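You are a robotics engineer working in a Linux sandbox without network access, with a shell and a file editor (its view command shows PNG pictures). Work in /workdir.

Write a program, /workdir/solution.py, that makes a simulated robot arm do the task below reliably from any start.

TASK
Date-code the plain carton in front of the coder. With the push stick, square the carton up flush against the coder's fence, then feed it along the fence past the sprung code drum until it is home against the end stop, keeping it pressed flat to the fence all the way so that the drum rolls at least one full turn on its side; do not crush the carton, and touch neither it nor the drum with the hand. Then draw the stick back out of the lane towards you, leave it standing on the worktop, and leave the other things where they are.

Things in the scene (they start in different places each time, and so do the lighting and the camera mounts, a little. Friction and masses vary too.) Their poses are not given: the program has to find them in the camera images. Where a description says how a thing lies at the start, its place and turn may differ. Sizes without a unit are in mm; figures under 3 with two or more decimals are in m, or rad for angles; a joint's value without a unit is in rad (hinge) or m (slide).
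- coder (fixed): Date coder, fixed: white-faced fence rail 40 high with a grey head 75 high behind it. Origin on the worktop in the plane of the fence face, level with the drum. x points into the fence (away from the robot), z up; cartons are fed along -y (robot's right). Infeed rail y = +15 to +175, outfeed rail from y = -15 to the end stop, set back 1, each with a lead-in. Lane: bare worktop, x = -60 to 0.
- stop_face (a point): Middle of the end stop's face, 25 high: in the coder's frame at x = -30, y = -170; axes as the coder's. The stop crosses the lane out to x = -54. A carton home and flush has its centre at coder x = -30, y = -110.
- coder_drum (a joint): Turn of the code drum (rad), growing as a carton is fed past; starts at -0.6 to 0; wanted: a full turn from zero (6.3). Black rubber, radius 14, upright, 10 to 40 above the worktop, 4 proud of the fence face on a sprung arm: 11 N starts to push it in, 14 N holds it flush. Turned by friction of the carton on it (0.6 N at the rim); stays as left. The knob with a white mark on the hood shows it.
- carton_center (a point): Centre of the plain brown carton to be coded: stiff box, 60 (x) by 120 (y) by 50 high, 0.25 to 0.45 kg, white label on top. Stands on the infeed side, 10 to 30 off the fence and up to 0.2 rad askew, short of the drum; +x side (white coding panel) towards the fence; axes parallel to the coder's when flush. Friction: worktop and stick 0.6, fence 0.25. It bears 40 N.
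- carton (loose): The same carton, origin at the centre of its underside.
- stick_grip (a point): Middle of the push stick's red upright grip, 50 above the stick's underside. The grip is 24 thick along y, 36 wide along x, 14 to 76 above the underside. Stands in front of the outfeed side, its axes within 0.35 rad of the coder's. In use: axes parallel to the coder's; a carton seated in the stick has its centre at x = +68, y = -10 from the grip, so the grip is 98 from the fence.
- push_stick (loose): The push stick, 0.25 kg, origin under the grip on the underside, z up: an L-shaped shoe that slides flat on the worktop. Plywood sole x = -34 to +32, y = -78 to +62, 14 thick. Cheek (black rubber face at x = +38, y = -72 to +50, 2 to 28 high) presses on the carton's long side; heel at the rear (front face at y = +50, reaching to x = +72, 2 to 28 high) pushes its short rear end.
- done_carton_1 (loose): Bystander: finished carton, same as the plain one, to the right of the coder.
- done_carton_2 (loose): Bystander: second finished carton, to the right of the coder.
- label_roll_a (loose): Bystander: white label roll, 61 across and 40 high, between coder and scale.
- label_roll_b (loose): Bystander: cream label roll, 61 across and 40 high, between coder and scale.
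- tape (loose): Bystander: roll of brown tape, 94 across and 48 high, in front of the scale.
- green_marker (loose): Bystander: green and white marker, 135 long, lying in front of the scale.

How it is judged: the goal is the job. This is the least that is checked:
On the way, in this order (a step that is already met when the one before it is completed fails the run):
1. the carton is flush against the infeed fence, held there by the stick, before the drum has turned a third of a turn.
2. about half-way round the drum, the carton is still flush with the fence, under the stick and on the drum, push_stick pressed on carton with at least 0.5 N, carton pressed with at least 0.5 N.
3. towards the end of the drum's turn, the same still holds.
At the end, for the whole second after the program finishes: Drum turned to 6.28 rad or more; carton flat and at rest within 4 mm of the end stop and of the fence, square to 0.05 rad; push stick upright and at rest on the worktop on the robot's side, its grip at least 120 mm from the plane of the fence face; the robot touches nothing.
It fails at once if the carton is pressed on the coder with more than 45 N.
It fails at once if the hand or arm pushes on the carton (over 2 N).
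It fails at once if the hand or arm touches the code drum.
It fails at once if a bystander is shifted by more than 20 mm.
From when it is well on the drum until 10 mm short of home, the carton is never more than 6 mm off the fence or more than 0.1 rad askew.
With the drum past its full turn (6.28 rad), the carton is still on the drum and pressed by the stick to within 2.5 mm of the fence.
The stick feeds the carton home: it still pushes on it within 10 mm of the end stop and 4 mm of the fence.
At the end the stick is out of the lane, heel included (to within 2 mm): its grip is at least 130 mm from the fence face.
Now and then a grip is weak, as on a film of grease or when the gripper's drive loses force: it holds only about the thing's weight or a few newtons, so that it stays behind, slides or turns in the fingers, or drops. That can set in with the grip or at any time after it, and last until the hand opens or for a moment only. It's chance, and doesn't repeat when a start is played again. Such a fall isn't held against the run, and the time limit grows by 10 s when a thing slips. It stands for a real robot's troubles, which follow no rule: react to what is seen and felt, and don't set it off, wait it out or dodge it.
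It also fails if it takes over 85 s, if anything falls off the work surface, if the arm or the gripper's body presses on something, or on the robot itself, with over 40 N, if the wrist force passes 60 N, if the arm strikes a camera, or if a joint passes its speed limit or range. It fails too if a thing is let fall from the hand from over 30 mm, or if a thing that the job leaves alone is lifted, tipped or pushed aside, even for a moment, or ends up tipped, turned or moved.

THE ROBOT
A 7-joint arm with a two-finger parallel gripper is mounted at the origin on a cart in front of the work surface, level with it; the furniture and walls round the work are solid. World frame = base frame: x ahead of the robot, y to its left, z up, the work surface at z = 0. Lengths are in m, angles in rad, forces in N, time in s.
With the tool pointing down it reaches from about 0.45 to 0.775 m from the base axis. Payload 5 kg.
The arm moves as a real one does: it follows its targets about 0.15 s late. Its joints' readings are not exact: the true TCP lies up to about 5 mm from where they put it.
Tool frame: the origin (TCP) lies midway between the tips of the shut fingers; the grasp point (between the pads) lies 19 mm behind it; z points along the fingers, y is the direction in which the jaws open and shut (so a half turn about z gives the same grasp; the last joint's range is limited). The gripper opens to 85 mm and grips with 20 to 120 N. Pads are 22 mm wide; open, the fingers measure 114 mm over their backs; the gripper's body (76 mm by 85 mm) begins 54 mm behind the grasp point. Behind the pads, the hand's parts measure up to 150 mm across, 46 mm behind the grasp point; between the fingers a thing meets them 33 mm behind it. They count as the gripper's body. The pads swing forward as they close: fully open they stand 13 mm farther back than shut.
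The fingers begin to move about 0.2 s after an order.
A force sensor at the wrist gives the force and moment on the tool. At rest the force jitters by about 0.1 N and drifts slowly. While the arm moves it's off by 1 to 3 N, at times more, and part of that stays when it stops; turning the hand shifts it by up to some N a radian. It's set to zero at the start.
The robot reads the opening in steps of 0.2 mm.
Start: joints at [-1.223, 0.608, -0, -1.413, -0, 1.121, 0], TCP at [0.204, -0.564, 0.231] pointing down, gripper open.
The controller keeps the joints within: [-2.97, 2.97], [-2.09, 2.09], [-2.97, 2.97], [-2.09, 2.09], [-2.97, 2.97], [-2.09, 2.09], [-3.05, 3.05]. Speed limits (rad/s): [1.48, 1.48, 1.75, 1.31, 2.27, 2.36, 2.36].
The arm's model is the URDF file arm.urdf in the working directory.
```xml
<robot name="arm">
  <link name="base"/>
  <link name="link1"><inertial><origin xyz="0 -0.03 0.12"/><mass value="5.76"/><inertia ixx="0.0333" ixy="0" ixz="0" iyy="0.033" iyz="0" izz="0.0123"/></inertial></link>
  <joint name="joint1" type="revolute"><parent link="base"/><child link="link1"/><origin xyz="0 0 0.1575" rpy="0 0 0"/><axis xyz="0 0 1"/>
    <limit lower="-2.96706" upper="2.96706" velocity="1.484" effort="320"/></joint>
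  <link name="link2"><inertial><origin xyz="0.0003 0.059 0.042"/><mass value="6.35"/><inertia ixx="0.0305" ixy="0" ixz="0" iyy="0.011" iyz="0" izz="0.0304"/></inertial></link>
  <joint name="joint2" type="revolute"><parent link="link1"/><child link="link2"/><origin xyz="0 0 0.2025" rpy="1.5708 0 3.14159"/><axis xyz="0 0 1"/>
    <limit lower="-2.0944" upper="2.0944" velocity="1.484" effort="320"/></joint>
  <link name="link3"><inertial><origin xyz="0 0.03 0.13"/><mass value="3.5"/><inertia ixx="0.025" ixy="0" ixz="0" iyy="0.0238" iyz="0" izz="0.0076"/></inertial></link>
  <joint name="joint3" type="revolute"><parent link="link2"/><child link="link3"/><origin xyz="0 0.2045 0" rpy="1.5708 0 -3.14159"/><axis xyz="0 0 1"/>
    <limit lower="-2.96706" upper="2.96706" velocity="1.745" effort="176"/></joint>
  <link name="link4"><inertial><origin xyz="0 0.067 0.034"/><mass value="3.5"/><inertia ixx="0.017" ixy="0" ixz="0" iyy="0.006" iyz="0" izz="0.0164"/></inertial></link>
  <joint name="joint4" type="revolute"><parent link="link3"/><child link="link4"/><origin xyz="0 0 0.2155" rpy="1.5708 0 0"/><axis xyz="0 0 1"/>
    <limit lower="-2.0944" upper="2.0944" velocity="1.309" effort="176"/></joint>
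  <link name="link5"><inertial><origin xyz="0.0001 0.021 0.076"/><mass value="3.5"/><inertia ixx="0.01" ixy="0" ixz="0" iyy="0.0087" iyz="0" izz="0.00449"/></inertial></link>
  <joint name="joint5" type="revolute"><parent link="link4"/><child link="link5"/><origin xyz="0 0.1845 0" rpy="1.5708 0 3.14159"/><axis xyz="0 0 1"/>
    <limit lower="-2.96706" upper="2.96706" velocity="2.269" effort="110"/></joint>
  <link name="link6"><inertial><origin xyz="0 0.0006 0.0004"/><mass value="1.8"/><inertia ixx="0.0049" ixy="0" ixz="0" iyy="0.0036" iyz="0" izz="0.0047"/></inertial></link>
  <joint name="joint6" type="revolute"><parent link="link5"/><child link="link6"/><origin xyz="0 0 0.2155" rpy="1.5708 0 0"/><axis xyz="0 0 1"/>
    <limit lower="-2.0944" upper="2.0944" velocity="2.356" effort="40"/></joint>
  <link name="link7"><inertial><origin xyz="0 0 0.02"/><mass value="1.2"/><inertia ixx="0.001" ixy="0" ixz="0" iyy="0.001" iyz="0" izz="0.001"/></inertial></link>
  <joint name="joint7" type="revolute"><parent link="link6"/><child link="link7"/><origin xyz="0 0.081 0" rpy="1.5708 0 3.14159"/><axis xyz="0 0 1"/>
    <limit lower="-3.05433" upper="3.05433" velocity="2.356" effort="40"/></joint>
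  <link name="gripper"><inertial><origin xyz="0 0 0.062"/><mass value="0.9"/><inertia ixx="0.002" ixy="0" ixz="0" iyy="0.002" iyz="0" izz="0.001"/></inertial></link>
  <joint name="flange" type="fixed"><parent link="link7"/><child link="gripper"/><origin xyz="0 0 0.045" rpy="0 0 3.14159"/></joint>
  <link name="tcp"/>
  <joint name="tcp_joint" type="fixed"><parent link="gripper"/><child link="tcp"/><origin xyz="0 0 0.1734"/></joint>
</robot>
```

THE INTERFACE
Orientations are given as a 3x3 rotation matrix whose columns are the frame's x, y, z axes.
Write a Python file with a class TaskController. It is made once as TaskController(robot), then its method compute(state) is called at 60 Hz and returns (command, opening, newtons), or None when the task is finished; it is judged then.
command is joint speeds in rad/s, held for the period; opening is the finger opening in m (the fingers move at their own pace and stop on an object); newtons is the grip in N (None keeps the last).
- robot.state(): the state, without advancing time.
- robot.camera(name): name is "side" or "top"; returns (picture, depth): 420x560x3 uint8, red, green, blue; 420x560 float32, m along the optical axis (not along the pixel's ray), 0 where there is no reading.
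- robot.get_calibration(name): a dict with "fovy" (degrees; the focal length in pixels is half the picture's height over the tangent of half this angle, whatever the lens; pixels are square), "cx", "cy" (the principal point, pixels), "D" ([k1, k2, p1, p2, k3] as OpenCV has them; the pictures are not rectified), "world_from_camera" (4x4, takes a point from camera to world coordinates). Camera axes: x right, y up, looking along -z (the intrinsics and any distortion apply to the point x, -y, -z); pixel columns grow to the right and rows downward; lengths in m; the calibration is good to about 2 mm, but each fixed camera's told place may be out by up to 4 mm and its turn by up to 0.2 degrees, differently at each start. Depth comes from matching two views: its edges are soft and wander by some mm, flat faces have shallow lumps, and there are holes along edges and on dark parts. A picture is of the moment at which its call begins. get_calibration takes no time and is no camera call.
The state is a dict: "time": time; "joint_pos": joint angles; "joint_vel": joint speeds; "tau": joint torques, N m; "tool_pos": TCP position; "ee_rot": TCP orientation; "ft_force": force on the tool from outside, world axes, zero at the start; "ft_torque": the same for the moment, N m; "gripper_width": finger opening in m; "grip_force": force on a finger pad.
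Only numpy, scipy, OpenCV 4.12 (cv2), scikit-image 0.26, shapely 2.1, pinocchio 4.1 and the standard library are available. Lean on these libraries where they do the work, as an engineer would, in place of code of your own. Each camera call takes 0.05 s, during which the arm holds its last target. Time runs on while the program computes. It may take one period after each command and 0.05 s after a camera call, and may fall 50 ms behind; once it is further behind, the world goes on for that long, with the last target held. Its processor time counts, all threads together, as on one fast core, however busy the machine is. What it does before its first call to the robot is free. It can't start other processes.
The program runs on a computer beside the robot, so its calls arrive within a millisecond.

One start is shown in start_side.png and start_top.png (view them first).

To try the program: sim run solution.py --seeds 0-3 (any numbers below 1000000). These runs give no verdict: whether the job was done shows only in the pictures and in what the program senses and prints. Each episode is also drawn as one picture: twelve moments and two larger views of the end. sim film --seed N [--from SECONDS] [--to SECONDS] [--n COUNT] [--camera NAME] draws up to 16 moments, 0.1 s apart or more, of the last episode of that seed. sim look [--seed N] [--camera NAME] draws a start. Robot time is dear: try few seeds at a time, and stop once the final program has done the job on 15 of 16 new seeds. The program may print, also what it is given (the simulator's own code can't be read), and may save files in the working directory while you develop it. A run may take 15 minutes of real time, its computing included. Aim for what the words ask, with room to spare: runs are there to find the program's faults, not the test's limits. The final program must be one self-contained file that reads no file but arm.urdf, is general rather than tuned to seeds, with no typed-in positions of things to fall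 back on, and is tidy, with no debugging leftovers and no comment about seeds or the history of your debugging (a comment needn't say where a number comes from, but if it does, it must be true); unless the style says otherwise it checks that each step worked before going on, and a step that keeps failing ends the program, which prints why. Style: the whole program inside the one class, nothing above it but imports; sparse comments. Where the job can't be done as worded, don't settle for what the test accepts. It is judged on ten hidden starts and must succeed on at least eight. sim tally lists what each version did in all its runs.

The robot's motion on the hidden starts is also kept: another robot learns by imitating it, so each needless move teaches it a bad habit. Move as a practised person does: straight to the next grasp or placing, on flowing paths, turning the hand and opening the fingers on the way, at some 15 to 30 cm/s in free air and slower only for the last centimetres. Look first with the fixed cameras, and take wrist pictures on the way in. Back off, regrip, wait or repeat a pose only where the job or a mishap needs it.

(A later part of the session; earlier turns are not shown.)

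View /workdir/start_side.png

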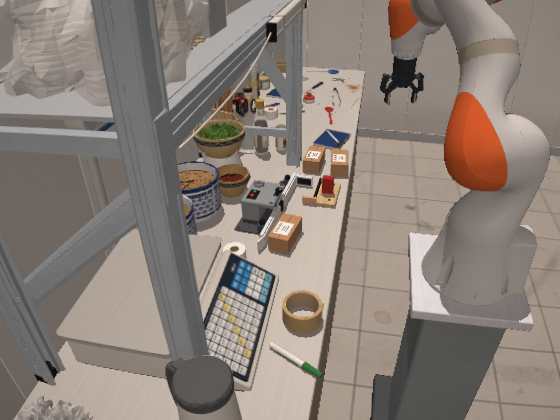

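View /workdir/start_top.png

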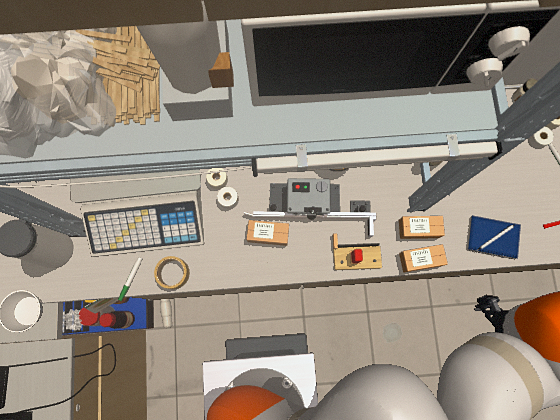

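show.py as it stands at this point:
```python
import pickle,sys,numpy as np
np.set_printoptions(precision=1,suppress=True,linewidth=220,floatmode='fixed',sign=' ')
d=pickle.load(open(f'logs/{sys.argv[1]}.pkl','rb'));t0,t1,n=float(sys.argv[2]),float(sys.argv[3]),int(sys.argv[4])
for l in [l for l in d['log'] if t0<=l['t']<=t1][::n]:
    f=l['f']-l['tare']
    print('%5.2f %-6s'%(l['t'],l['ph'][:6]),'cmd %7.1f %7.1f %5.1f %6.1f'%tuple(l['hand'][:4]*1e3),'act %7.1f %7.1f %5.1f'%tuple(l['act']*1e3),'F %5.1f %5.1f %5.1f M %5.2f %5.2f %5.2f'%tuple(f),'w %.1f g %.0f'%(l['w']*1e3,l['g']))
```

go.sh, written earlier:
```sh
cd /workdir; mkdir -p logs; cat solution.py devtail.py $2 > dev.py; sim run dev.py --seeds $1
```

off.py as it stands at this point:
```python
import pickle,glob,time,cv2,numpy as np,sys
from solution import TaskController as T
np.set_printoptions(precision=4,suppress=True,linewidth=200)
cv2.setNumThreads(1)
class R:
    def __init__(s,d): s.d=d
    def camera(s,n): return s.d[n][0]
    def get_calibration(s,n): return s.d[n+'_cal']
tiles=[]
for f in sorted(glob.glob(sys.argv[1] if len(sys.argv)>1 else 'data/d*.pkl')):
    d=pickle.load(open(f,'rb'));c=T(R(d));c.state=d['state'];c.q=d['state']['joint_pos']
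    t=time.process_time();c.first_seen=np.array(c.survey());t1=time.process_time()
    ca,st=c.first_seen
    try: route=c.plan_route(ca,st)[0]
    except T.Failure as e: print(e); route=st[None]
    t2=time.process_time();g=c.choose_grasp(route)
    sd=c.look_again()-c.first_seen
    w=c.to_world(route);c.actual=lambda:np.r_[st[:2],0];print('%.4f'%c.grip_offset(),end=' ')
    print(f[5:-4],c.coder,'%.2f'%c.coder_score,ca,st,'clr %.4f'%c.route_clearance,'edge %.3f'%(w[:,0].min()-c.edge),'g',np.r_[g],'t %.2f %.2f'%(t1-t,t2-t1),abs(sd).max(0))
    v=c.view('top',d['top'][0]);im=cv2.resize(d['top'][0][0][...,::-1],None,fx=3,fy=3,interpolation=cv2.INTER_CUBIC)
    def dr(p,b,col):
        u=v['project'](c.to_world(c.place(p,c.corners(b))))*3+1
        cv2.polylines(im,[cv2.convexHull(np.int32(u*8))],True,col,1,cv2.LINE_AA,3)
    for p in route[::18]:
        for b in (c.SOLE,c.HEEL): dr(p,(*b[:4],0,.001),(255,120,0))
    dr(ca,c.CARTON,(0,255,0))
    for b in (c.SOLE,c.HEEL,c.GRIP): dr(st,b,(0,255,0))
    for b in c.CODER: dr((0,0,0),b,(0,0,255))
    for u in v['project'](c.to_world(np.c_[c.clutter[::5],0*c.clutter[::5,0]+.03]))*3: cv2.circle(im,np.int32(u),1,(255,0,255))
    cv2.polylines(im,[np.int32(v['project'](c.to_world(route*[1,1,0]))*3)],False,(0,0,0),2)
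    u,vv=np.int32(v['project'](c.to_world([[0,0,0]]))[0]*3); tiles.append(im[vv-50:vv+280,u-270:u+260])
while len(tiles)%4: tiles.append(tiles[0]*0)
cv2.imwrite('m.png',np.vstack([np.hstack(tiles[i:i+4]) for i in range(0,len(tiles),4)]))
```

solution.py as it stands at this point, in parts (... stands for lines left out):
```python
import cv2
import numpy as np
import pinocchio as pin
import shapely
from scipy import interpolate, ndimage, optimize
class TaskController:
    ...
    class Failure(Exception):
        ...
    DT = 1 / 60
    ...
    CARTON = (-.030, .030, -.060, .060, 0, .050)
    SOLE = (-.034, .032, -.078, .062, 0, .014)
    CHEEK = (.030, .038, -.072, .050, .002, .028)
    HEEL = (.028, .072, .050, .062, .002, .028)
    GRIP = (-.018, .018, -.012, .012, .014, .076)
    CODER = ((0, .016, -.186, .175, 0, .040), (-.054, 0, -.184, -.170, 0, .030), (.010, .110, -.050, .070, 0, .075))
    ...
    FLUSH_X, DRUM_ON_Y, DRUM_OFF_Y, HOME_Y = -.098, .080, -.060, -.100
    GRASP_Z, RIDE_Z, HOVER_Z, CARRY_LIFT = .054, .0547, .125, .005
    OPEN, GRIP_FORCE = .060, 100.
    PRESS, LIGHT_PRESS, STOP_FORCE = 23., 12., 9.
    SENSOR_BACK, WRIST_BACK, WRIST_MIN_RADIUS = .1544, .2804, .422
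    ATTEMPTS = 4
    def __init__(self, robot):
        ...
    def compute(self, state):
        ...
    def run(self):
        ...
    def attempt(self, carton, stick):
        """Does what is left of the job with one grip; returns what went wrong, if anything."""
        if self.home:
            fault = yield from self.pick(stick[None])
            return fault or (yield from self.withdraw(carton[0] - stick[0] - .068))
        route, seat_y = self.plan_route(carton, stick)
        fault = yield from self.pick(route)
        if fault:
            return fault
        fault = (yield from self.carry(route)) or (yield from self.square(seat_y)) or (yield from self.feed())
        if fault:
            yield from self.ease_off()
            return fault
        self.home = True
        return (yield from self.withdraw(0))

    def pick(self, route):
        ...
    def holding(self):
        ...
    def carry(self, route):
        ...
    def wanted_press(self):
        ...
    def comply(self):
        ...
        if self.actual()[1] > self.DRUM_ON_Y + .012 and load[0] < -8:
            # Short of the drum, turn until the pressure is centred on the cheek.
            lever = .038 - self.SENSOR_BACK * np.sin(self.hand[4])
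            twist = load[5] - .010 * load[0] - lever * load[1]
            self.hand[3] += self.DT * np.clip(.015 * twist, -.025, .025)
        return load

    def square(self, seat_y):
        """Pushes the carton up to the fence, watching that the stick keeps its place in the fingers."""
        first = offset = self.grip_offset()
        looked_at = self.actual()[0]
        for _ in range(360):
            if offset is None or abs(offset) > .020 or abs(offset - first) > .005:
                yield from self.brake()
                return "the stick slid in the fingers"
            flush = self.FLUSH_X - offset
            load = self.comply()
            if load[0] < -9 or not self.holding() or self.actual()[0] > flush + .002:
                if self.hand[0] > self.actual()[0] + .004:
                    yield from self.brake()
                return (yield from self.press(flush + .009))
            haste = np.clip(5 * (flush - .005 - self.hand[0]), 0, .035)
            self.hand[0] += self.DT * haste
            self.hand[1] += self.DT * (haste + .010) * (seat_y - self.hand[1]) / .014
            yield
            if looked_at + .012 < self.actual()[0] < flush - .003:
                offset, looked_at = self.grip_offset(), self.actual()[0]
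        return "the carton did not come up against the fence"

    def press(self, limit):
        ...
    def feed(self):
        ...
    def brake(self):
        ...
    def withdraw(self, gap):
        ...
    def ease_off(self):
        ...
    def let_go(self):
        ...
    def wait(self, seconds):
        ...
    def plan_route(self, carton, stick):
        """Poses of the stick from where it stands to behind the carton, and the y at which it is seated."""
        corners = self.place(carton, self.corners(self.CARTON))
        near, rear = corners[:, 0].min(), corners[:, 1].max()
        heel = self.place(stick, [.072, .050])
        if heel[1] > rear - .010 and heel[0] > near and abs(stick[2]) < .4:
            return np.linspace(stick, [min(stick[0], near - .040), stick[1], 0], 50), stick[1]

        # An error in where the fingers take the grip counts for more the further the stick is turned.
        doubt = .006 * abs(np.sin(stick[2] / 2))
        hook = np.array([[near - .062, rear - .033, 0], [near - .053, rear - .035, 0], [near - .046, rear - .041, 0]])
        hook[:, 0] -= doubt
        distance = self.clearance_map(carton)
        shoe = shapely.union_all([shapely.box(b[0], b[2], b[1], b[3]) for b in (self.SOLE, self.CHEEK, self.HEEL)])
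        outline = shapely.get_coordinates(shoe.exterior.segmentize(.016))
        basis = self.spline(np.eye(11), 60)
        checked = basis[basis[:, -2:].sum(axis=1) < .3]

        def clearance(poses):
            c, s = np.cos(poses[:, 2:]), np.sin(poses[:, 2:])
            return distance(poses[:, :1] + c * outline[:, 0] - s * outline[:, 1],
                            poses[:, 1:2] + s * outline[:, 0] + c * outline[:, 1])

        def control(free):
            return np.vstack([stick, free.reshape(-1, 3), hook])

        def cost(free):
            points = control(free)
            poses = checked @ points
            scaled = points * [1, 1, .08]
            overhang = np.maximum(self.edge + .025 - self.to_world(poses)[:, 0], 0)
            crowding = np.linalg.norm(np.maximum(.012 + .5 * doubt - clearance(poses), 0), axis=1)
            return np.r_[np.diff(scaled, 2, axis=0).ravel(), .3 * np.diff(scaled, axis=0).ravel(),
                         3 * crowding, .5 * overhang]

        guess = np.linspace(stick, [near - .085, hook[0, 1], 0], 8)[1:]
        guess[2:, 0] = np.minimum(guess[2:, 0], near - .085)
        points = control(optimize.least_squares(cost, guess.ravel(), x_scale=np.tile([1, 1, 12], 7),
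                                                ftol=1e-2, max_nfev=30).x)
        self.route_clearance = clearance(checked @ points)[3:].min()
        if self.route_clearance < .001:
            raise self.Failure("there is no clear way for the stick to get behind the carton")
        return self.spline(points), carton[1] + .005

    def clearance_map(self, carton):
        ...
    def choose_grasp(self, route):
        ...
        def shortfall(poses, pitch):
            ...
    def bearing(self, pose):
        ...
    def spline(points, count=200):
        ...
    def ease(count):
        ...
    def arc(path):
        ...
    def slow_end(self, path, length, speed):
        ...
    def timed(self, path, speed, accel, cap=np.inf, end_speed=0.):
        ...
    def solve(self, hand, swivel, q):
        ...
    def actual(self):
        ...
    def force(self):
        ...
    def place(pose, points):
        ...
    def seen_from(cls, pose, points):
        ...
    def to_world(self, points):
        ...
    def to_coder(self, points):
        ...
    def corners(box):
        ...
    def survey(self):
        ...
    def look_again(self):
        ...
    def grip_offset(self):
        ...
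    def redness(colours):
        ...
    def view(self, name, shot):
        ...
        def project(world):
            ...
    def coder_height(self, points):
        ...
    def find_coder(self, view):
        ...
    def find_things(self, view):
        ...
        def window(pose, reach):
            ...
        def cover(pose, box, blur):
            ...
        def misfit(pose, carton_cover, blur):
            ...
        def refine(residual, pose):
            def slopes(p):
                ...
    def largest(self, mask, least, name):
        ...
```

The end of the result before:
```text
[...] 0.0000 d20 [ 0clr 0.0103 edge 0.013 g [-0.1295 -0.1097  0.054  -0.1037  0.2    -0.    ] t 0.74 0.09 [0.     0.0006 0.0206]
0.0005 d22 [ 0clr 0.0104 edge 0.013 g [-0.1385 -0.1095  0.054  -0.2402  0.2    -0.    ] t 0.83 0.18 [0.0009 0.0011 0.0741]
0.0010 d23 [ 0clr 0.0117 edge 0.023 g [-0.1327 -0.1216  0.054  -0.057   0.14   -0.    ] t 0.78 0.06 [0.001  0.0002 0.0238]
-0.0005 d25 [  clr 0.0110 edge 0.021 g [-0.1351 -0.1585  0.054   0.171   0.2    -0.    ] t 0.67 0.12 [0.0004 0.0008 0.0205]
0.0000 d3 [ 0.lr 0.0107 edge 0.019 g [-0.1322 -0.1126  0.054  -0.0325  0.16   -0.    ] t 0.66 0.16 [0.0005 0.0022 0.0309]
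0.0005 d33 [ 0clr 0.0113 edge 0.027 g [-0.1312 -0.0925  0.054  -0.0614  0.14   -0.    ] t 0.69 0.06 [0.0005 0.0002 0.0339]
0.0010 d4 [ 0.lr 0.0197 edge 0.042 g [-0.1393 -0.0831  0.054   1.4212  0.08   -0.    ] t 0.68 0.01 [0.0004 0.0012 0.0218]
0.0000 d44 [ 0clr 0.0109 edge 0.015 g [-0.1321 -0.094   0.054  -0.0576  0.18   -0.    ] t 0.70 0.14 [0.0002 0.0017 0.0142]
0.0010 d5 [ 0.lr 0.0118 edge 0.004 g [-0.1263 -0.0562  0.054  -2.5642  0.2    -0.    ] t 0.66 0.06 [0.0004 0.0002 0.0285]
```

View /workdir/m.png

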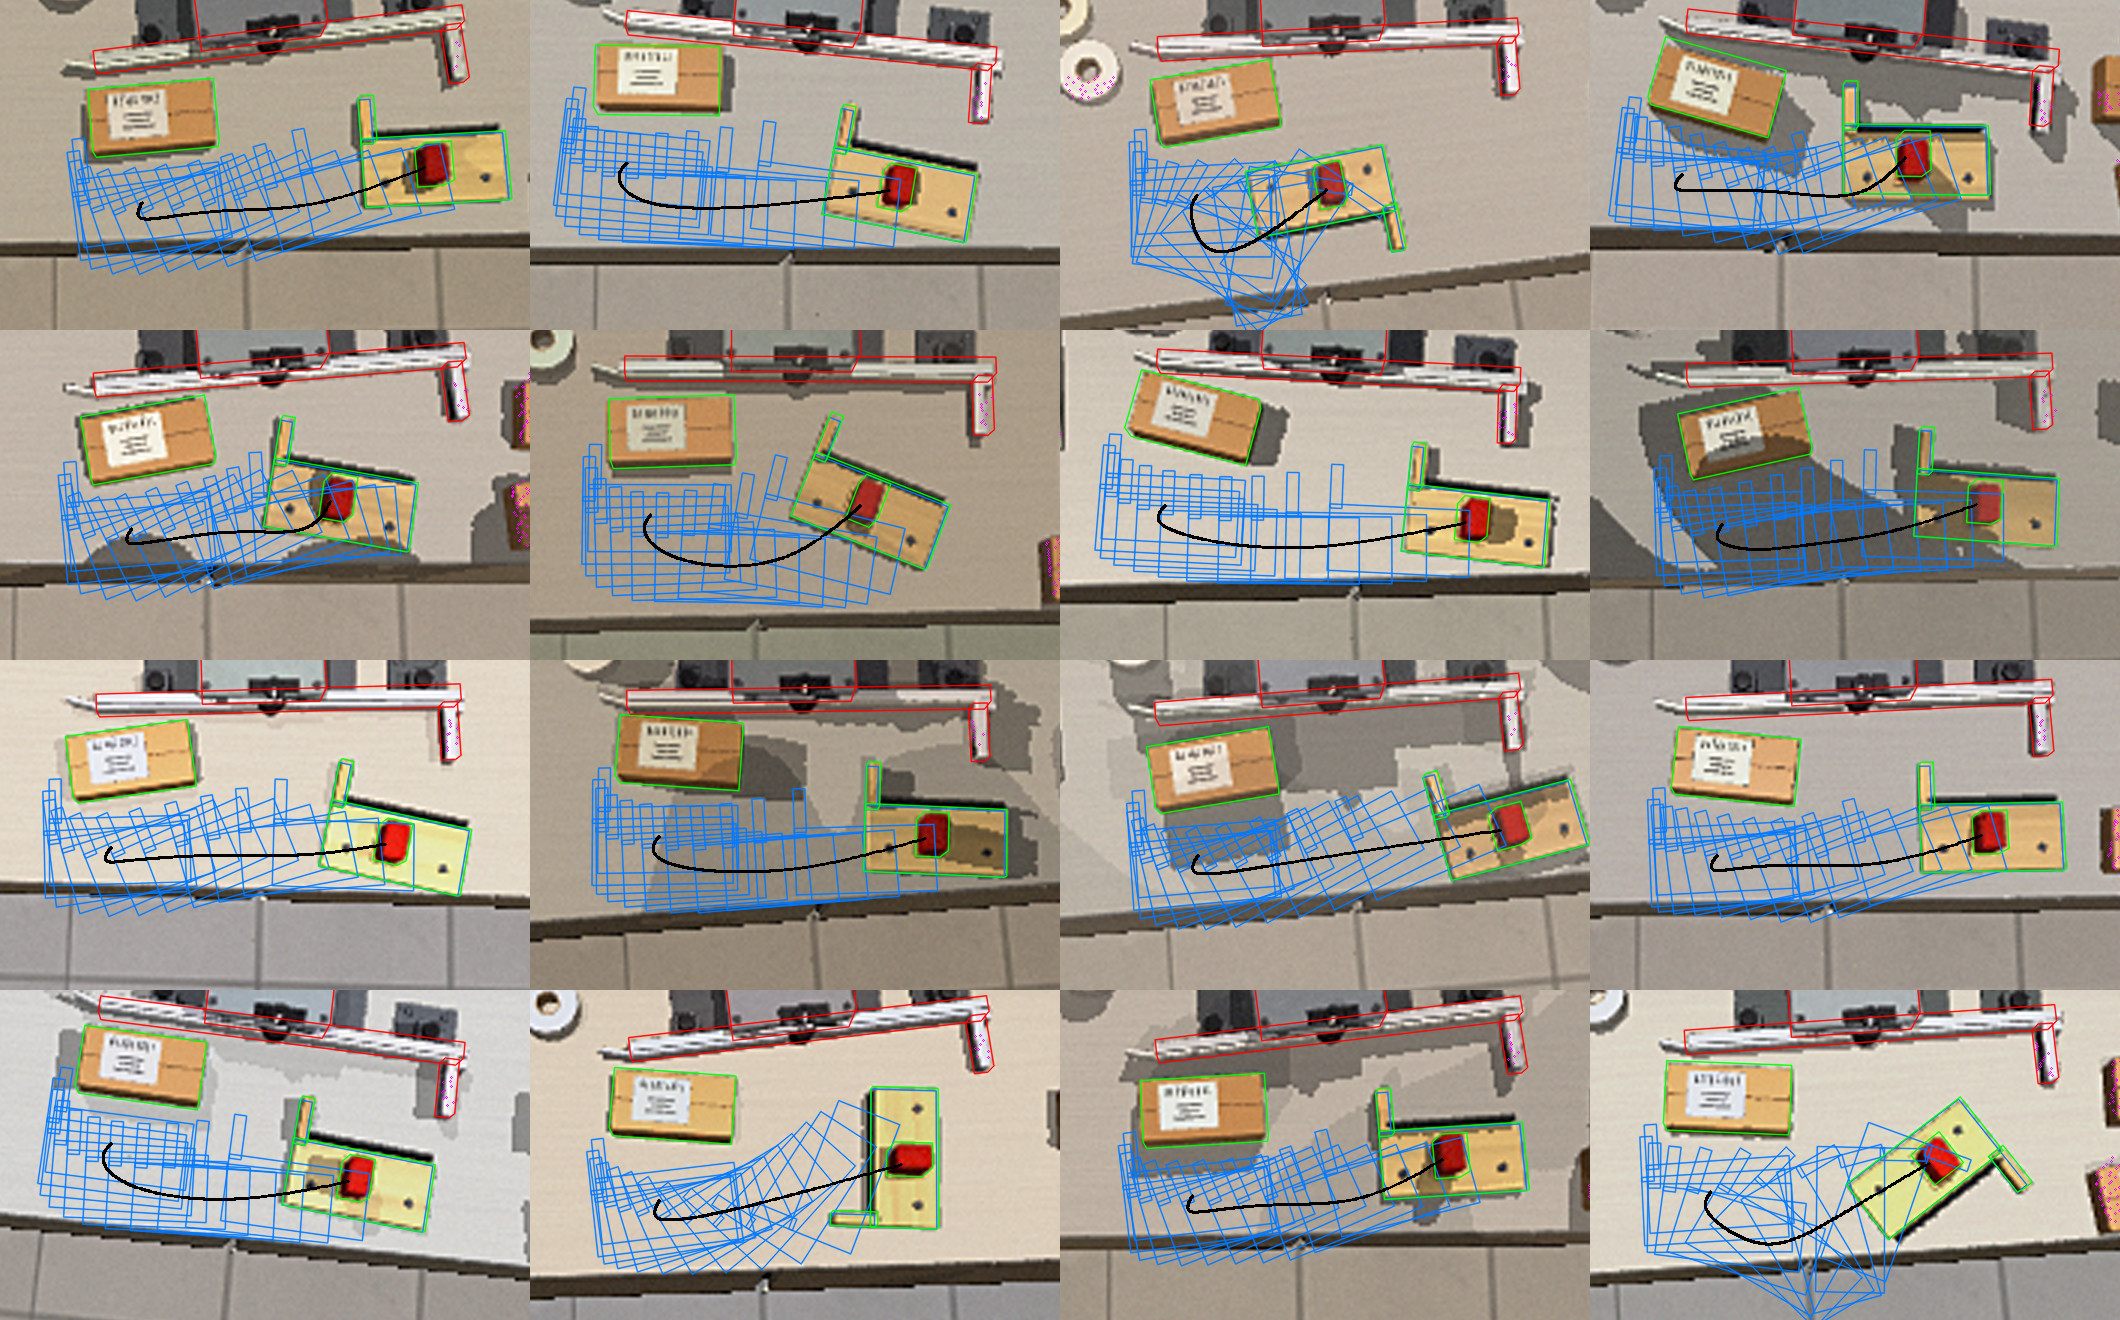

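```bash
cd /workdir; python - <<'E'
s=open('solution.py').read()
def rep(a,b):
    global s
    assert a in s,a
    s=s.replace(a,b)
rep("route, seat_y = self.plan_route","route = self.plan_route")
rep("self.square(seat_y)","self.square(carton)")
rep("def square(self, seat_y):","def square(self, carton):")
rep("""        looked_at = self.actual()[0]
        for""","""        looked_at = self.actual()[0]
        corner_x, seat_y = self.place(carton, [-.030, .060])[0], min(carton[1] + .005, self.hand[1])
        for""")
rep("""                return (yield from self.press(flush + .009))
""","""                fault = yield from self.press(flush + .009)
                return fault or (None if self.actual()[0] > flush - .009 else "the carton does not lie flush")
""")
rep("""            self.hand[1] += self.DT * (haste + .010) * (seat_y - self.hand[1]) / .014
""","""            # The heel closes on the carton's rear end once it reaches past the corner.
            hooked = np.clip((self.hand[0] + offset + self.HEEL[1] - corner_x) / .008 - 1, 0, 1)
            self.hand[1] += self.DT * hooked * (haste + .010) * (seat_y - self.hand[1]) / .014
""")
rep(" to behind the carton, and the y at which it is seated."," to just behind the carton.")
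rep("heel[0] > near and","heel[0] > self.place(carton, [-.030, .060])[0] + .006 and")
rep(", 0], 50), stick[1]",", 0], 50)")
rep("self.spline(points), carton[1] + .005","self.spline(points)")
rep("[near - .053, rear - .035, 0], [near - .046, rear - .041, 0]","[near - .054, rear - .034, 0], [near - .046, rear - .037, 0]")
rep("""            overhang = np.maximum(self.edge + .025 - self.to_world(poses)[:, 0], 0)
""","""            overhang = np.maximum(self.edge + .030 - self.to_world(poses)[:, 0] - .006 * np.cos(poses[:, 2]), 0)
""")
rep(".5 * overhang",".7 * overhang")
rep("ftol=1e-2, max_nfev=30","ftol=3e-3, max_nfev=30")
rep("""        self.route_clearance = clearance(checked @ points)[3:].min()
        if self.route_clearance < .001:
""","""        gaps = clearance(checked @ points).min(axis=1)
        self.route_clearance = gaps.min()
        if gaps.min() < min(0, gaps[0] - .003):
""")
open('solution.py','w').write(s)
s=open('off.py').read()
rep("c.plan_route(ca,st)[0]","c.plan_route(ca,st)")
open('off.py','w').write(s)
E
export OMP_NUM_THREADS=1 OPENBLAS_NUM_THREADS=1; python off.py | sed 's/\[[^]]*\]//g'
cat > inj.py <<'E'

_B3 = TaskController
class TaskController(_B3):
    # test-only: loosen the fingers at a chosen stage and hide it from the gripper's readings, like grease
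    slip=0
    def compute(self, state):
        if self.slip==1:
            if self.opening>0: self.slip=2
            else: state=dict(state,gripper_width=.023 if state['gripper_width']>.02 else 0.,grip_force=98.)
        out=_B3.compute(self,state)
        if out and self.slip==0 and self.log:
            l=self.log[-1]; k=round(self.coder[0]*1e3)
            if WHEN(l): self.slip=1; print('INJECT',l['t'],l['act'])
        if out and self.slip==1 and self.opening==0: out=(out[0],.026,out[2])
        return out
E
for i in 1 2 3; do cat epi.py inj.py > i$i.py; done
echo "WHEN=lambda l:l['ph']=='carry' and l['act'][1]>.14 and l['act'][0]>-.15" >> i1.py
echo "WHEN=lambda l:l['ph']=='feed' and l['act'][1]<.04" >> i2.py
echo "WHEN=lambda l:l['ph']=='withdraw'" >> i3.py
bash go.sh 20 i1.py; bash go.sh 22 i2.py; bash go.sh 14 i3.py
```

```text
0.0000 d0  0.92   clr 0.0100 edge 0.011 g  t 0.83 0.19 
0.0005 d1  0.91   clr 0.0113 edge 0.029 g  t 0.86 0.06 
0.0005 d10  0.94   clr 0.0143 edge 0.036 g  t 0.75 0.07 
0.0005 d11  0.92   clr 0.0109 edge 0.021 g  t 0.81 0.19 
0.0000 d14  0.93   clr 0.0092 edge 0.008 g  t 0.77 0.15 
0.0003 d17  0.90   clr 0.0117 edge 0.038 g  t 0.69 0.06 
0.0005 d2  0.91   clr 0.0116 edge 0.023 g  t 0.73 0.05 
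0.0000 d20  0.93   clr 0.0111 edge 0.022 g  t 0.76 0.18 
0.0005 d22  0.92   clr 0.0106 edge 0.013 g  t 0.69 0.16 
0.0010 d23  0.93   clr 0.0118 edge 0.024 g  t 0.69 0.04 
-0.0005 d25  0.91   clr 0.0114 edge 0.022 g  t 0.77 0.13 
0.0000 d3  0.92   clr 0.0112 edge 0.019 g  t 0.71 0.18 
0.0005 d33  0.91   clr 0.0116 edge 0.027 g  t 0.66 0.09 
0.0010 d4  0.92   clr 0.0190 edge 0.043 g  t 0.65 0.02 
0.0000 d44  0.93   clr 0.0107 edge 0.014 g  t 0.64 0.16 
0.0010 d5  0.92   clr 0.0095 edge 0.006 g  t 0.66 0.05 
seed 20: ran (25.12 s, 1.32 s of it while the program computed)
  peaks (forces smoothed over 0.04 s; joint_speed as a share of its limit): {'wrist_N': 31.4, 'joint_speed': 0.62}
  printed:
    look [[-0.0538, 0.1198, 0.1811], [-0.159, 0.093, 0.2788]] hand [-0.1567, 0.0989, 0.13, 0.2838, 0.16]
    Attempt 1: the stick met something on the way
    INJECT 8.8917 [-0.14914969  0.14945219  0.05604831]
    grip t=8.91 x=-148.3 off 1.5; grip t=9.19 x=-136.3 off 1.0; grip t=9.51 x=-124.0 off -5.0; look [[-0.0526, 0.12, 0.1724], [-0.1275, 0.1232, 0.0692]] hand [-0.1215, 0.1307, 0.13, 0.0, 0.16]
    Attempt 2: the stick slid in the fingers
    look [[-0.0473, 0.1021, 0.0839], [-0.1273, 0.1165, 0.0495]] hand [-0.1279, 0.1232, 0.13, 0.0545, 0.06]
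    Attempt 3: the stick met something on the way
    grip t=15.29 x=-127.3 off 0.5; grip t=15.74 x=-115.3 off 0.5; grip t=16.24 x=-103.1 off 0.5; look [[-0.0306, -0.1087, -0.0012], [-0.1482, -0.0925, 0.0091]] hand [-0.1481, -0.0857, 0.13, 0.001, 0.04]
    TOP [[-29.174, -105.861, 0.001], [-147.051, -89.636, -0.012]]
    78324 pick@0.0 carry@3.4 ease_off@4.9 let_go@5.1 pick@6.1 carry@7.8 square@8.9 let_go@9.6 pick@10.7 carry@12.3 let_go@12.4 pick@13.5 carry@15.1 square@15.3 feed@17.0 withdraw@20.3 let_go@21.2 end@22.2 wait@23.3 end@23.5
    coder [ 0.54  -0.173  0.013] first [[-0.054, 0.119, 0.188], [-0.13, -0.11, -0.104]]
seed 20 drawn, picture: /workdir/pics/film_25_20.png
1 run
seed 22: ran (25.03 s, 1.1 s of it while the program computed)
  peaks (forces smoothed over 0.04 s; joint_speed as a share of its limit): {'wrist_N': 30.87, 'joint_speed': 0.62}
  printed:
    grip t=5.44 x=-140.8 off 0.0; grip t=5.74 x=-128.3 off -0.5; grip t=6.06 x=-116.0 off -0.5; grip t=6.46 x=-104.0 off -0.5; INJECT 9.1583 [-0.09702193  0.03989391  0.05509923]
    look [[-0.0451, 0.0089, 0.0427], [-0.1134, 0.0135, 0.0228]] hand [-0.0858, 0.0177, 0.13, -0.0126, 0.2]
    Attempt 1: the stick gave way under pressure
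    look [[-0.0448, 0.0045, 0.0405], [-0.1158, 0.0104, 0.0122]] hand [-0.116, 0.0135, 0.13, 0.0, -0.0]
    Attempt 2: the stick slipped on the way
    grip t=16.17 x=-116.0 off 0.0; grip t=16.75 x=-104.0 off -0.5; look [[-0.0331, -0.1076, 0.0215], [-0.1513, -0.0908, 0.0609]] hand [-0.151, -0.0901, 0.13, -0.0, 0.0]
    TOP [[-33.212, -109.981, 0.015], [-151.947, -94.734, 0.045]]
    51690 pick@0.0 carry@3.3 square@5.4 feed@7.4 let_go@10.4 pick@11.4 carry@13.2 let_go@13.4 pick@14.5 carry@16.0 square@16.2 feed@17.9 withdraw@20.2 let_go@21.1 end@22.1 wait@23.2 end@23.4
    coder [ 0.528 -0.156  0.055] first [[-0.05, 0.142, 0.114], [-0.138, -0.11, -0.24]]
seed 22 drawn, picture: /workdir/pics/film_26_22.png
1 run
seed 14: stopped at 17.35 s: the force at the wrist passed 60 N (17.35 s, 0.57 s of it while the program computed)
  peaks (forces smoothed over 0.04 s; joint_speed as a share of its limit): {'wrist_N': 61.53, 'joint_speed': 0.37}
  printed:
    grip t=5.33 x=-141.0 off 1.0; grip t=5.63 x=-128.6 off 1.0; grip t=5.95 x=-116.4 off 1.0; grip t=6.42 x=-104.2 off 0.5; INJECT 12.4833 [-0.09758401 -0.1049843   0.05530297]
    look [[-0.0439, -0.1466, -0.2983], [-0.1018, -0.099, -0.0117]] hand [-0.1476, -0.0986, 0.13, 0.0079, 0.2]
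    Attempt 1: the carton is not home
    grip t=16.72 x=-122.9 off 0.5; 
seed 14 drawn, picture: /workdir/pics/film_27_14.png
1 run
```

```bash
cd /workdir; python show.py 78324 4.3 5.2 3; echo; python show.py 78324 12.0 12.5 2; echo; python show.py 51690 9.1 10.5 4; echo;python show.py 51690 13.0 13.5 2; sim film --seed 14 --from 13.5 --to 17.3 --n 4 --camera side
```

```text
 4.31 carry  cmd  -151.5    31.7  59.1  289.7 act  -146.8     0.2  59.0 F  -0.5   0.1  -0.8 M  0.02 -0.00 -0.01 w 22.9 g 98
 4.36 carry  cmd  -152.7    42.1  59.1  308.8 act  -148.2    10.3  59.0 F  -0.1   0.5  -0.3 M  0.04  0.01 -0.01 w 22.9 g 98
 4.41 carry  cmd  -153.8    52.7  59.1  324.7 act  -149.5    20.6  59.0 F   0.6   0.3   0.2 M  0.03  0.01 -0.01 w 22.9 g 98
 4.46 carry  cmd  -154.9    63.5  59.1  336.6 act  -150.8    30.9  59.0 F   0.4  -0.4  -0.1 M  0.02  0.00 -0.00 w 22.9 g 98
 4.51 carry  cmd  -155.8    74.4  59.1  343.1 act  -152.0    41.4  59.0 F   0.5   0.2   1.1 M  0.03 -0.01  0.01 w 22.9 g 98
 4.56 carry  cmd  -156.6    85.3  59.1  342.5 act  -153.2    52.1  59.0 F   0.4   1.3   0.9 M  0.01  0.00  0.01 w 22.9 g 98
 4.61 carry  cmd  -157.2    96.2  59.1  332.5 act  -154.2    62.8  59.0 F   0.7  -0.3  -0.3 M  0.02  0.00 -0.02 w 22.9 g 98
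 4.66 carry  cmd  -157.5   106.5  59.1  311.8 act  -155.1    73.6  59.0 F  -0.3  -0.8  -0.4 M  0.02 -0.00 -0.01 w 22.9 g 98
 4.71 carry  cmd  -157.7   115.2  59.1  283.8 act  -155.8    84.4  59.0 F   0.1  -0.5   0.6 M  0.03  0.00  0.01 w 23.7 g 30
 4.76 carry  cmd  -157.4   111.1  59.1  283.8 act  -156.4    94.8  59.0 F  -0.4   1.1   0.7 M  0.11 -0.01 -0.02 w 23.8 g 21
 4.81 carry  cmd  -157.2   107.0  59.1  283.8 act  -156.8   102.9  59.0 F  -1.5   3.6  -1.6 M  0.32  0.14 -0.06 w 22.9 g 101
 4.86 carry  cmd  -156.9   103.0  59.1  283.8 act  -157.0   106.5  59.1 F  -0.5   2.5   0.1 M  0.22 -0.03 -0.05 w 22.9 g 101
 4.91 carry  cmd  -156.7    98.9  59.1  283.8 act  -157.1   106.7  59.0 F  -0.9   1.1  -0.1 M  0.12 -0.00 -0.02 w 22.9 g 101
 4.96 ease_o cmd  -156.7    98.9  58.3  283.8 act  -157.0   104.9  59.0 F  -1.0   0.4  -0.2 M  0.04 -0.01 -0.01 w 22.9 g 101
 5.01 ease_o cmd  -156.7    98.9  57.6  283.8 act  -156.9   102.6  58.9 F  -0.5  -1.0   0.3 M -0.07 -0.01  0.01 w 22.9 g 101
 5.06 ease_o cmd  -156.7    98.9  56.8  283.8 act  -156.8   100.9  58.6 F  -0.7  -1.5   0.7 M -0.04 -0.02  0.01 w 22.9 g 101
 5.11 let_go cmd  -156.7    98.9  56.6  283.8 act  -156.7    99.9  58.1 F  -0.5  -0.7   0.0 M -0.03 -0.01  0.01 w 22.9 g 101
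 5.16 let_go cmd  -156.7    98.9  56.6  283.8 act  -156.7    99.4  57.5 F  -0.3  -0.6  -0.0 M -0.02 -0.02  0.00 w 22.9 g 101

12.00 pick   cmd  -127.5   123.2  54.0   69.2 act  -127.5   123.2  54.3 F   0.0  -0.4   0.0 M  0.01  0.01 -0.00 w 54.1 g 0
12.03 pick   cmd  -127.5   123.2  54.0   69.2 act  -127.5   123.2  54.2 F  -0.1  -0.5   0.1 M -0.01  0.00 -0.01 w 49.3 g 0
12.07 pick   cmd  -127.5   123.2  54.0   69.2 act  -127.5   123.2  54.1 F   0.0  -0.5   0.1 M -0.01  0.00 -0.01 w 44.3 g 0
12.10 pick   cmd  -127.5   123.2  54.0   69.2 act  -127.5   123.2  54.1 F  -0.1  -0.3   0.2 M  0.00  0.00 -0.00 w 39.4 g 0
12.13 pick   cmd  -127.5   123.2  54.0   69.2 act  -127.5   123.3  54.1 F   0.2   1.3   1.8 M  0.38  0.01 -0.00 w 34.2 g 1
12.17 pick   cmd  -127.5   123.2  54.0   69.2 act  -127.5   123.3  54.1 F  -0.1   1.5   1.7 M  0.33  0.04  0.00 w 29.3 g 1
12.20 pick   cmd  -127.5   123.2  54.0   69.2 act  -127.5   123.3  54.1 F  -3.4   3.4  35.4 M  0.72  1.02  0.78 w 24.6 g 51
12.23 pick   cmd  -127.5   123.2  54.0   69.2 act  -127.3   123.3  54.3 F  -3.2   1.6  24.4 M  0.29  0.85  0.26 w 23.5 g 93
12.27 pick   cmd  -127.5   123.2  54.0   69.2 act  -127.2   123.3  54.3 F  -1.7   1.9  22.4 M  0.40  0.61  0.22 w 23.5 g 93
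12.30 carry  cmd  -127.6   123.2  54.9   67.4 act  -127.2   123.3  54.3 F  -1.8   1.7  22.9 M  0.41  0.62  0.24 w 23.5 g 93
12.33 carry  cmd  -128.0   123.2  55.4   62.1 act  -127.3   123.3  54.3 F  -0.8   1.3  17.4 M  0.30  0.38  0.19 w 23.5 g 93
12.37 carry  cmd  -128.5   123.2  56.3   54.5 act  -127.3   123.3  54.4 F   0.9  -0.3  -0.8 M  0.03 -0.09  0.01 w 23.4 g 94
12.40 carry  cmd  -128.1   123.2  56.3   54.5 act  -127.6   123.4  54.6 F   0.3  -1.5  -3.1 M -0.11  0.04  0.01 w 22.9 g 99
12.43 let_go cmd  -127.9   123.2  56.3   54.5 act  -127.8   123.3  54.9 F  -0.5  -0.6  -2.5 M -0.02  0.02 -0.00 w 22.9 g 99
12.47 let_go cmd  -127.9   123.2  56.3   54.5 act  -128.0   123.2  55.3 F  -0.5  -0.2  -2.0 M  0.00  0.01  0.00 w 23.5 g 41
12.50 let_go cmd  -127.9   123.2  56.3   54.5 act  -128.0   123.2  55.6 F  -0.1  -0.3  -1.4 M  0.00 -0.01 -0.01 w 23.8 g 14

 9.11 feed   cmd   -94.5    31.1  55.4  -12.6 act   -97.0    43.6  55.1 F -25.7   8.7   6.8 M  1.71  5.78 -0.26 w 22.9 g 99
 9.18 feed   cmd   -94.6    26.1  55.4  -12.6 act   -97.1    38.6  55.1 F -25.6  10.3   6.5 M  1.77  5.76 -0.49 w 23.0 g 98
 9.24 feed   cmd   -94.7    21.1  55.4  -12.6 act   -97.1    33.6  55.1 F -25.2  10.0   6.6 M  1.70  5.72 -0.48 w 23.0 g 98
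 9.31 feed   cmd   -94.7    16.1  55.5  -12.6 act   -97.2    28.6  55.1 F -25.3   9.5   6.0 M  1.66  5.71 -0.45 w 23.0 g 98
 9.38 feed   cmd   -94.7    11.1  55.5  -12.6 act   -97.2    23.6  55.1 F  -8.1   1.9  -0.9 M  0.15  0.60 -0.02 w 23.0 g 98
 9.44 feed   cmd   -95.3    15.5  55.5  -12.6 act   -95.0    18.0  55.4 F   1.1  -2.0   2.7 M -0.16  0.05  0.03 w 23.0 g 98
 9.51 feed   cmd   -95.3    17.7  55.5  -12.6 act   -94.9    15.5  55.4 F   0.6  -1.8   2.1 M -0.08 -0.00  0.02 w 23.0 g 98
 9.57 feed   cmd   -94.5    17.7  55.5  -12.6 act   -95.2    16.2  55.5 F  -0.2  -0.9   2.6 M -0.12  0.08  0.03 w 23.0 g 98
 9.64 feed   cmd   -93.8    17.7  55.5  -12.6 act   -95.1    17.0  55.5 F  -0.5  -1.3   2.5 M -0.23  0.18  0.06 w 23.0 g 98
 9.71 feed   cmd   -93.0    17.7  55.5  -12.6 act   -94.6    17.3  55.5 F  -0.8  -1.6   2.6 M -0.29  0.21  0.05 w 23.0 g 98
 9.78 feed   cmd   -92.3    17.7  55.5  -12.6 act   -94.0    17.5  55.5 F  -0.7  -1.6   2.5 M -0.30  0.20  0.07 w 23.0 g 98
 9.84 feed   cmd   -91.6    17.7  55.5  -12.6 act   -93.3    17.6  55.5 F  -0.8  -1.9   2.6 M -0.30  0.22  0.06 w 23.0 g 98
 9.91 feed   cmd   -90.8    17.7  55.5  -12.6 act   -92.6    17.6  55.5 F  -1.0  -1.6   2.5 M -0.29  0.23  0.06 w 23.0 g 98
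 9.97 feed   cmd   -90.1    17.7  55.5  -12.6 act   -91.9    17.6  55.5 F  -0.6  -1.9   2.4 M -0.30  0.22  0.07 w 23.0 g 98
10.04 feed   cmd   -89.3    17.7  55.5  -12.6 act   -91.1    17.6  55.5 F  -0.8  -1.7   2.9 M -0.27  0.21  0.06 w 23.0 g 98
10.11 feed   cmd   -88.6    17.7  55.5  -12.6 act   -90.4    17.6  55.5 F  -0.2  -1.6   2.5 M -0.27  0.19  0.05 w 23.0 g 98
10.18 feed   cmd   -87.8    17.7  55.5  -12.6 act   -89.6    17.6  55.5 F  -0.3  -1.3   2.6 M -0.24  0.18  0.05 w 23.0 g 98
10.24 feed   cmd   -87.1    17.7  55.5  -12.6 act   -88.9    17.7  55.5 F  -0.4  -1.0   2.2 M -0.22  0.15  0.04 w 23.0 g 98
10.31 feed   cmd   -86.3    17.7  55.5  -12.6 act   -88.1    17.7  55.4 F  -0.3  -1.5   2.8 M -0.19  0.13  0.05 w 23.0 g 98
10.38 let_go cmd   -85.8    17.7  55.5  -12.6 act   -87.3    17.7  55.5 F  -0.4  -1.4   2.2 M -0.18  0.11  0.03 w 23.0 g 98
10.44 let_go cmd   -85.8    17.7  55.5  -12.6 act   -86.6    17.7  55.5 F  -0.1  -1.1   2.5 M -0.16  0.09  0.03 w 26.1 g 0

13.01 pick   cmd  -113.4    13.5  54.0   22.8 act  -113.4    13.5  54.1 F  -0.4   0.5   0.0 M -0.02  0.02  0.01 w 34.2 g 0
13.04 pick   cmd  -113.4    13.5  54.0   22.8 act  -113.4    13.5  54.1 F   0.2   4.3   4.7 M  1.24 -0.02  0.02 w 29.3 g 4
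13.07 pick   cmd  -113.4    13.5  54.0   22.8 act  -113.4    13.5  54.0 F  -1.9   2.6   3.1 M -0.11  0.11  0.07 w 24.3 g 3
13.11 pick   cmd  -113.4    13.5  54.0   22.8 act  -113.2    13.5  54.2 F  -2.8   2.7  16.1 M  0.32  0.50  0.13 w 23.0 g 96
13.14 pick   cmd  -113.4    13.5  54.0   22.8 act  -113.2    13.5  54.2 F  -2.1   2.2  15.6 M  0.21  0.38  0.12 w 23.0 g 97
13.18 carry  cmd  -113.4    13.5  54.7   22.4 act  -113.2    13.5  54.2 F  -1.9   2.2  15.6 M  0.22  0.40  0.13 w 23.0 g 97
13.21 carry  cmd  -113.9    13.5  54.9   19.8 act  -113.2    13.5  54.3 F  -1.8   2.1  14.9 M  0.20  0.37  0.12 w 23.0 g 97
13.24 carry  cmd  -114.6    13.5  55.0   15.9 act  -113.2    13.5  54.3 F   0.7   0.3   1.2 M -0.08 -0.04  0.04 w 23.0 g 97
13.28 carry  cmd  -115.8    13.5  55.0   10.0 act  -113.4    13.5  54.4 F   0.3   0.3  -2.4 M -0.03 -0.05  0.01 w 22.9 g 98
13.31 carry  cmd  -116.9    13.5  55.0    4.0 act  -113.7    13.5  54.5 F  -0.0   0.5  -1.9 M -0.02  0.01 -0.00 w 22.9 g 98
13.34 carry  cmd  -117.5    13.5  55.0    0.7 act  -114.3    13.5  54.6 F  -0.3   0.8  -2.1 M -0.01  0.00 -0.01 w 23.5 g 41
13.38 carry  cmd  -117.1    13.5  55.0    0.0 act  -114.9    13.5  54.7 F  -0.6   1.4  -1.5 M  0.09  0.01  0.09 w 23.8 g 19
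13.41 carry  cmd  -116.0    13.5  55.0    0.0 act  -115.6    13.6  54.8 F   0.1   0.9  -0.9 M  0.05 -0.08  0.07 w 23.8 g 15
13.44 let_go cmd  -116.0    13.5  55.0    0.0 act  -116.0    13.5  54.9 F  -0.7   1.2  -0.8 M  0.08 -0.03  0.07 w 23.8 g 14
13.47 let_go cmd  -116.0    13.5  55.0    0.0 act  -116.3    13.5  54.9 F  -0.4   1.1  -1.2 M  0.08 -0.03  0.08 w 23.8 g 14
picture: /workdir/pics/part_0_14.png
```

View /workdir/pics/part_0_14.png

```bash
cd /workdir; python show.py 78324 12.33 12.42 1; cat > sv.py <<'E'
import pickle,glob,sys,cv2,numpy as np
from solution import TaskController as T
np.set_printoptions(precision=4,suppress=True,linewidth=200)
class R:
    def __init__(s,c): s.c=c
    def get_calibration(s,n): return s.c
t=[]
for f in sys.argv[1:]:
    d=pickle.load(open(f,'rb'));c=T(R(d['cal']));c.coder=d['coder'];c.edge=d['edge']
    for sh in d['shots']:
        if not isinstance(sh,tuple) or sh[1][400,280]>1.2 and sh[1][10,280]<1.2: continue
        v=c.view('side',sh)
        try: ca,st=c.find_things(v)
        except T.Failure as e: print(f,e); continue
        print(f,ca,st)
        im=cv2.resize(sh[0][...,::-1],None,fx=3,fy=3,interpolation=cv2.INTER_CUBIC)
        for p,bs in((ca,[c.CARTON]),(st,[c.SOLE,c.HEEL,c.GRIP])):
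            for b in bs:
                u=v['project'](c.to_world(c.place(p,c.corners(b))))*3+1
                cv2.polylines(im,[cv2.convexHull(np.int32(u*8))],True,(0,255,0),1,cv2.LINE_AA,3)
        u,w=np.int32(v['project'](c.to_world([[-.08,0,.03]]))[0]*3); t.append(im[w-190:w+170,u-150:u+150])
while len(t)%6:t.append(t[0]*0)
cv2.imwrite('m.png',np.vstack([np.hstack(t[i:i+6]) for i in range(0,len(t),6)]))
E
python sv.py logs/*.pkl
```

View /workdir/m.png

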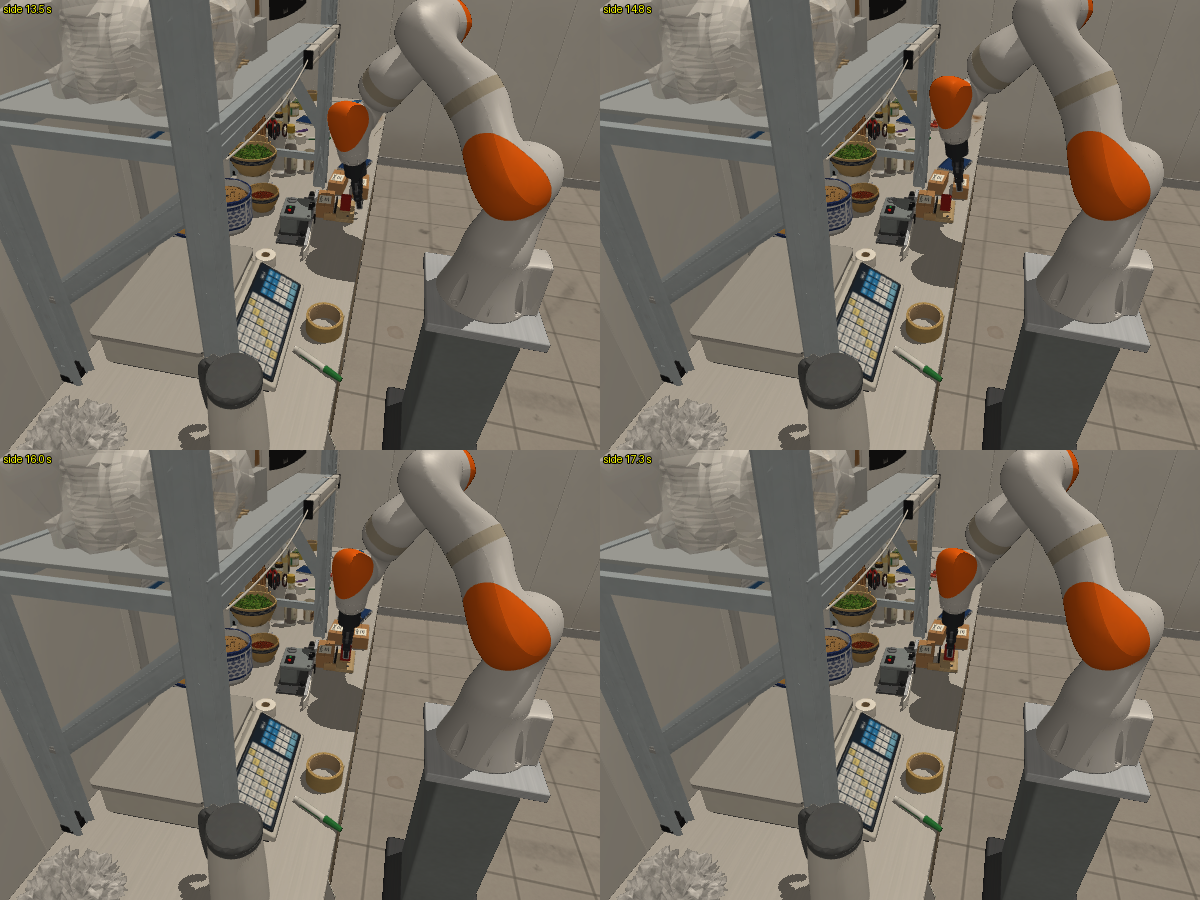

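```text
12.33 carry  cmd  -128.0   123.2  55.4   62.1 act  -127.3   123.3  54.3 F  -0.8   1.3  17.4 M  0.30  0.38  0.19 w 23.5 g 93
12.35 carry  cmd  -128.3   123.2  55.8   58.7 act  -127.3   123.3  54.4 F   0.4   0.4   8.8 M  0.16  0.07  0.10 w 23.5 g 93
12.37 carry  cmd  -128.5   123.2  56.3   54.5 act  -127.3   123.3  54.4 F   0.9  -0.3  -0.8 M  0.03 -0.09  0.01 w 23.4 g 94
12.38 carry  cmd  -128.3   123.2  56.3   54.5 act  -127.4   123.3  54.5 F  -0.8  12.3   2.4 M  3.07  0.29  0.77 w 22.9 g 102
12.40 carry  cmd  -128.1   123.2  56.3   54.5 act  -127.6   123.4  54.6 F   0.3  -1.5  -3.1 M -0.11  0.04  0.01 w 22.9 g 99
12.42 carry  cmd  -127.9   123.2  56.3   54.5 act  -127.7   123.3  54.8 F  -0.1   0.3  -2.9 M  0.07  0.01  0.00 w 22.9 g 99
logs/22856.pkl [-0.0541  0.1206 -0.0255] [-0.1362 -0.1309 -0.0517]
logs/22856.pkl [-0.0295 -0.115   0.004 ] [-0.146  -0.0991  0.0081]
logs/22856.pkl the stick was not found
logs/22856.pkl the stick was not found
logs/22873.pkl [-0.0296 -0.1122 -0.0116] [-0.147  -0.0959  0.0097]
logs/22873.pkl the stick was not found
logs/22873.pkl the stick was not found
logs/40655.pkl [-0.0259 -0.1096  0.0151] [-0.1422 -0.0945  0.03  ]
logs/40655.pkl the stick was not found
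logs/40655.pkl the stick was not found
logs/51690.pkl [-0.0452  0.0082  0.0427] [-0.1135  0.0128  0.0228]
logs/51690.pkl [-0.0449  0.0038  0.0405] [-0.1159  0.0097  0.0122]
logs/51690.pkl [-0.0333 -0.1083  0.0215] [-0.1514 -0.0915  0.0609]
logs/51690.pkl the stick was not found
logs/68042.pkl [-0.033  -0.1001 -0.0116] [-0.1483 -0.0834  0.0008]
logs/68042.pkl the stick was not found
logs/68042.pkl the stick was not found
logs/78324.pkl [-0.0508  0.1189  0.1811] [-0.156   0.0921  0.2788]
logs/78324.pkl [-0.0496  0.1191  0.1724] [-0.1246  0.1223  0.0692]
logs/78324.pkl [-0.0443  0.1012  0.0839] [-0.1244  0.1156  0.0495]
logs/78324.pkl [-0.0276 -0.1096 -0.0012] [-0.1453 -0.0934  0.0091]
logs/78324.pkl the stick was not found
logs/78324.pkl the stick was not found
```

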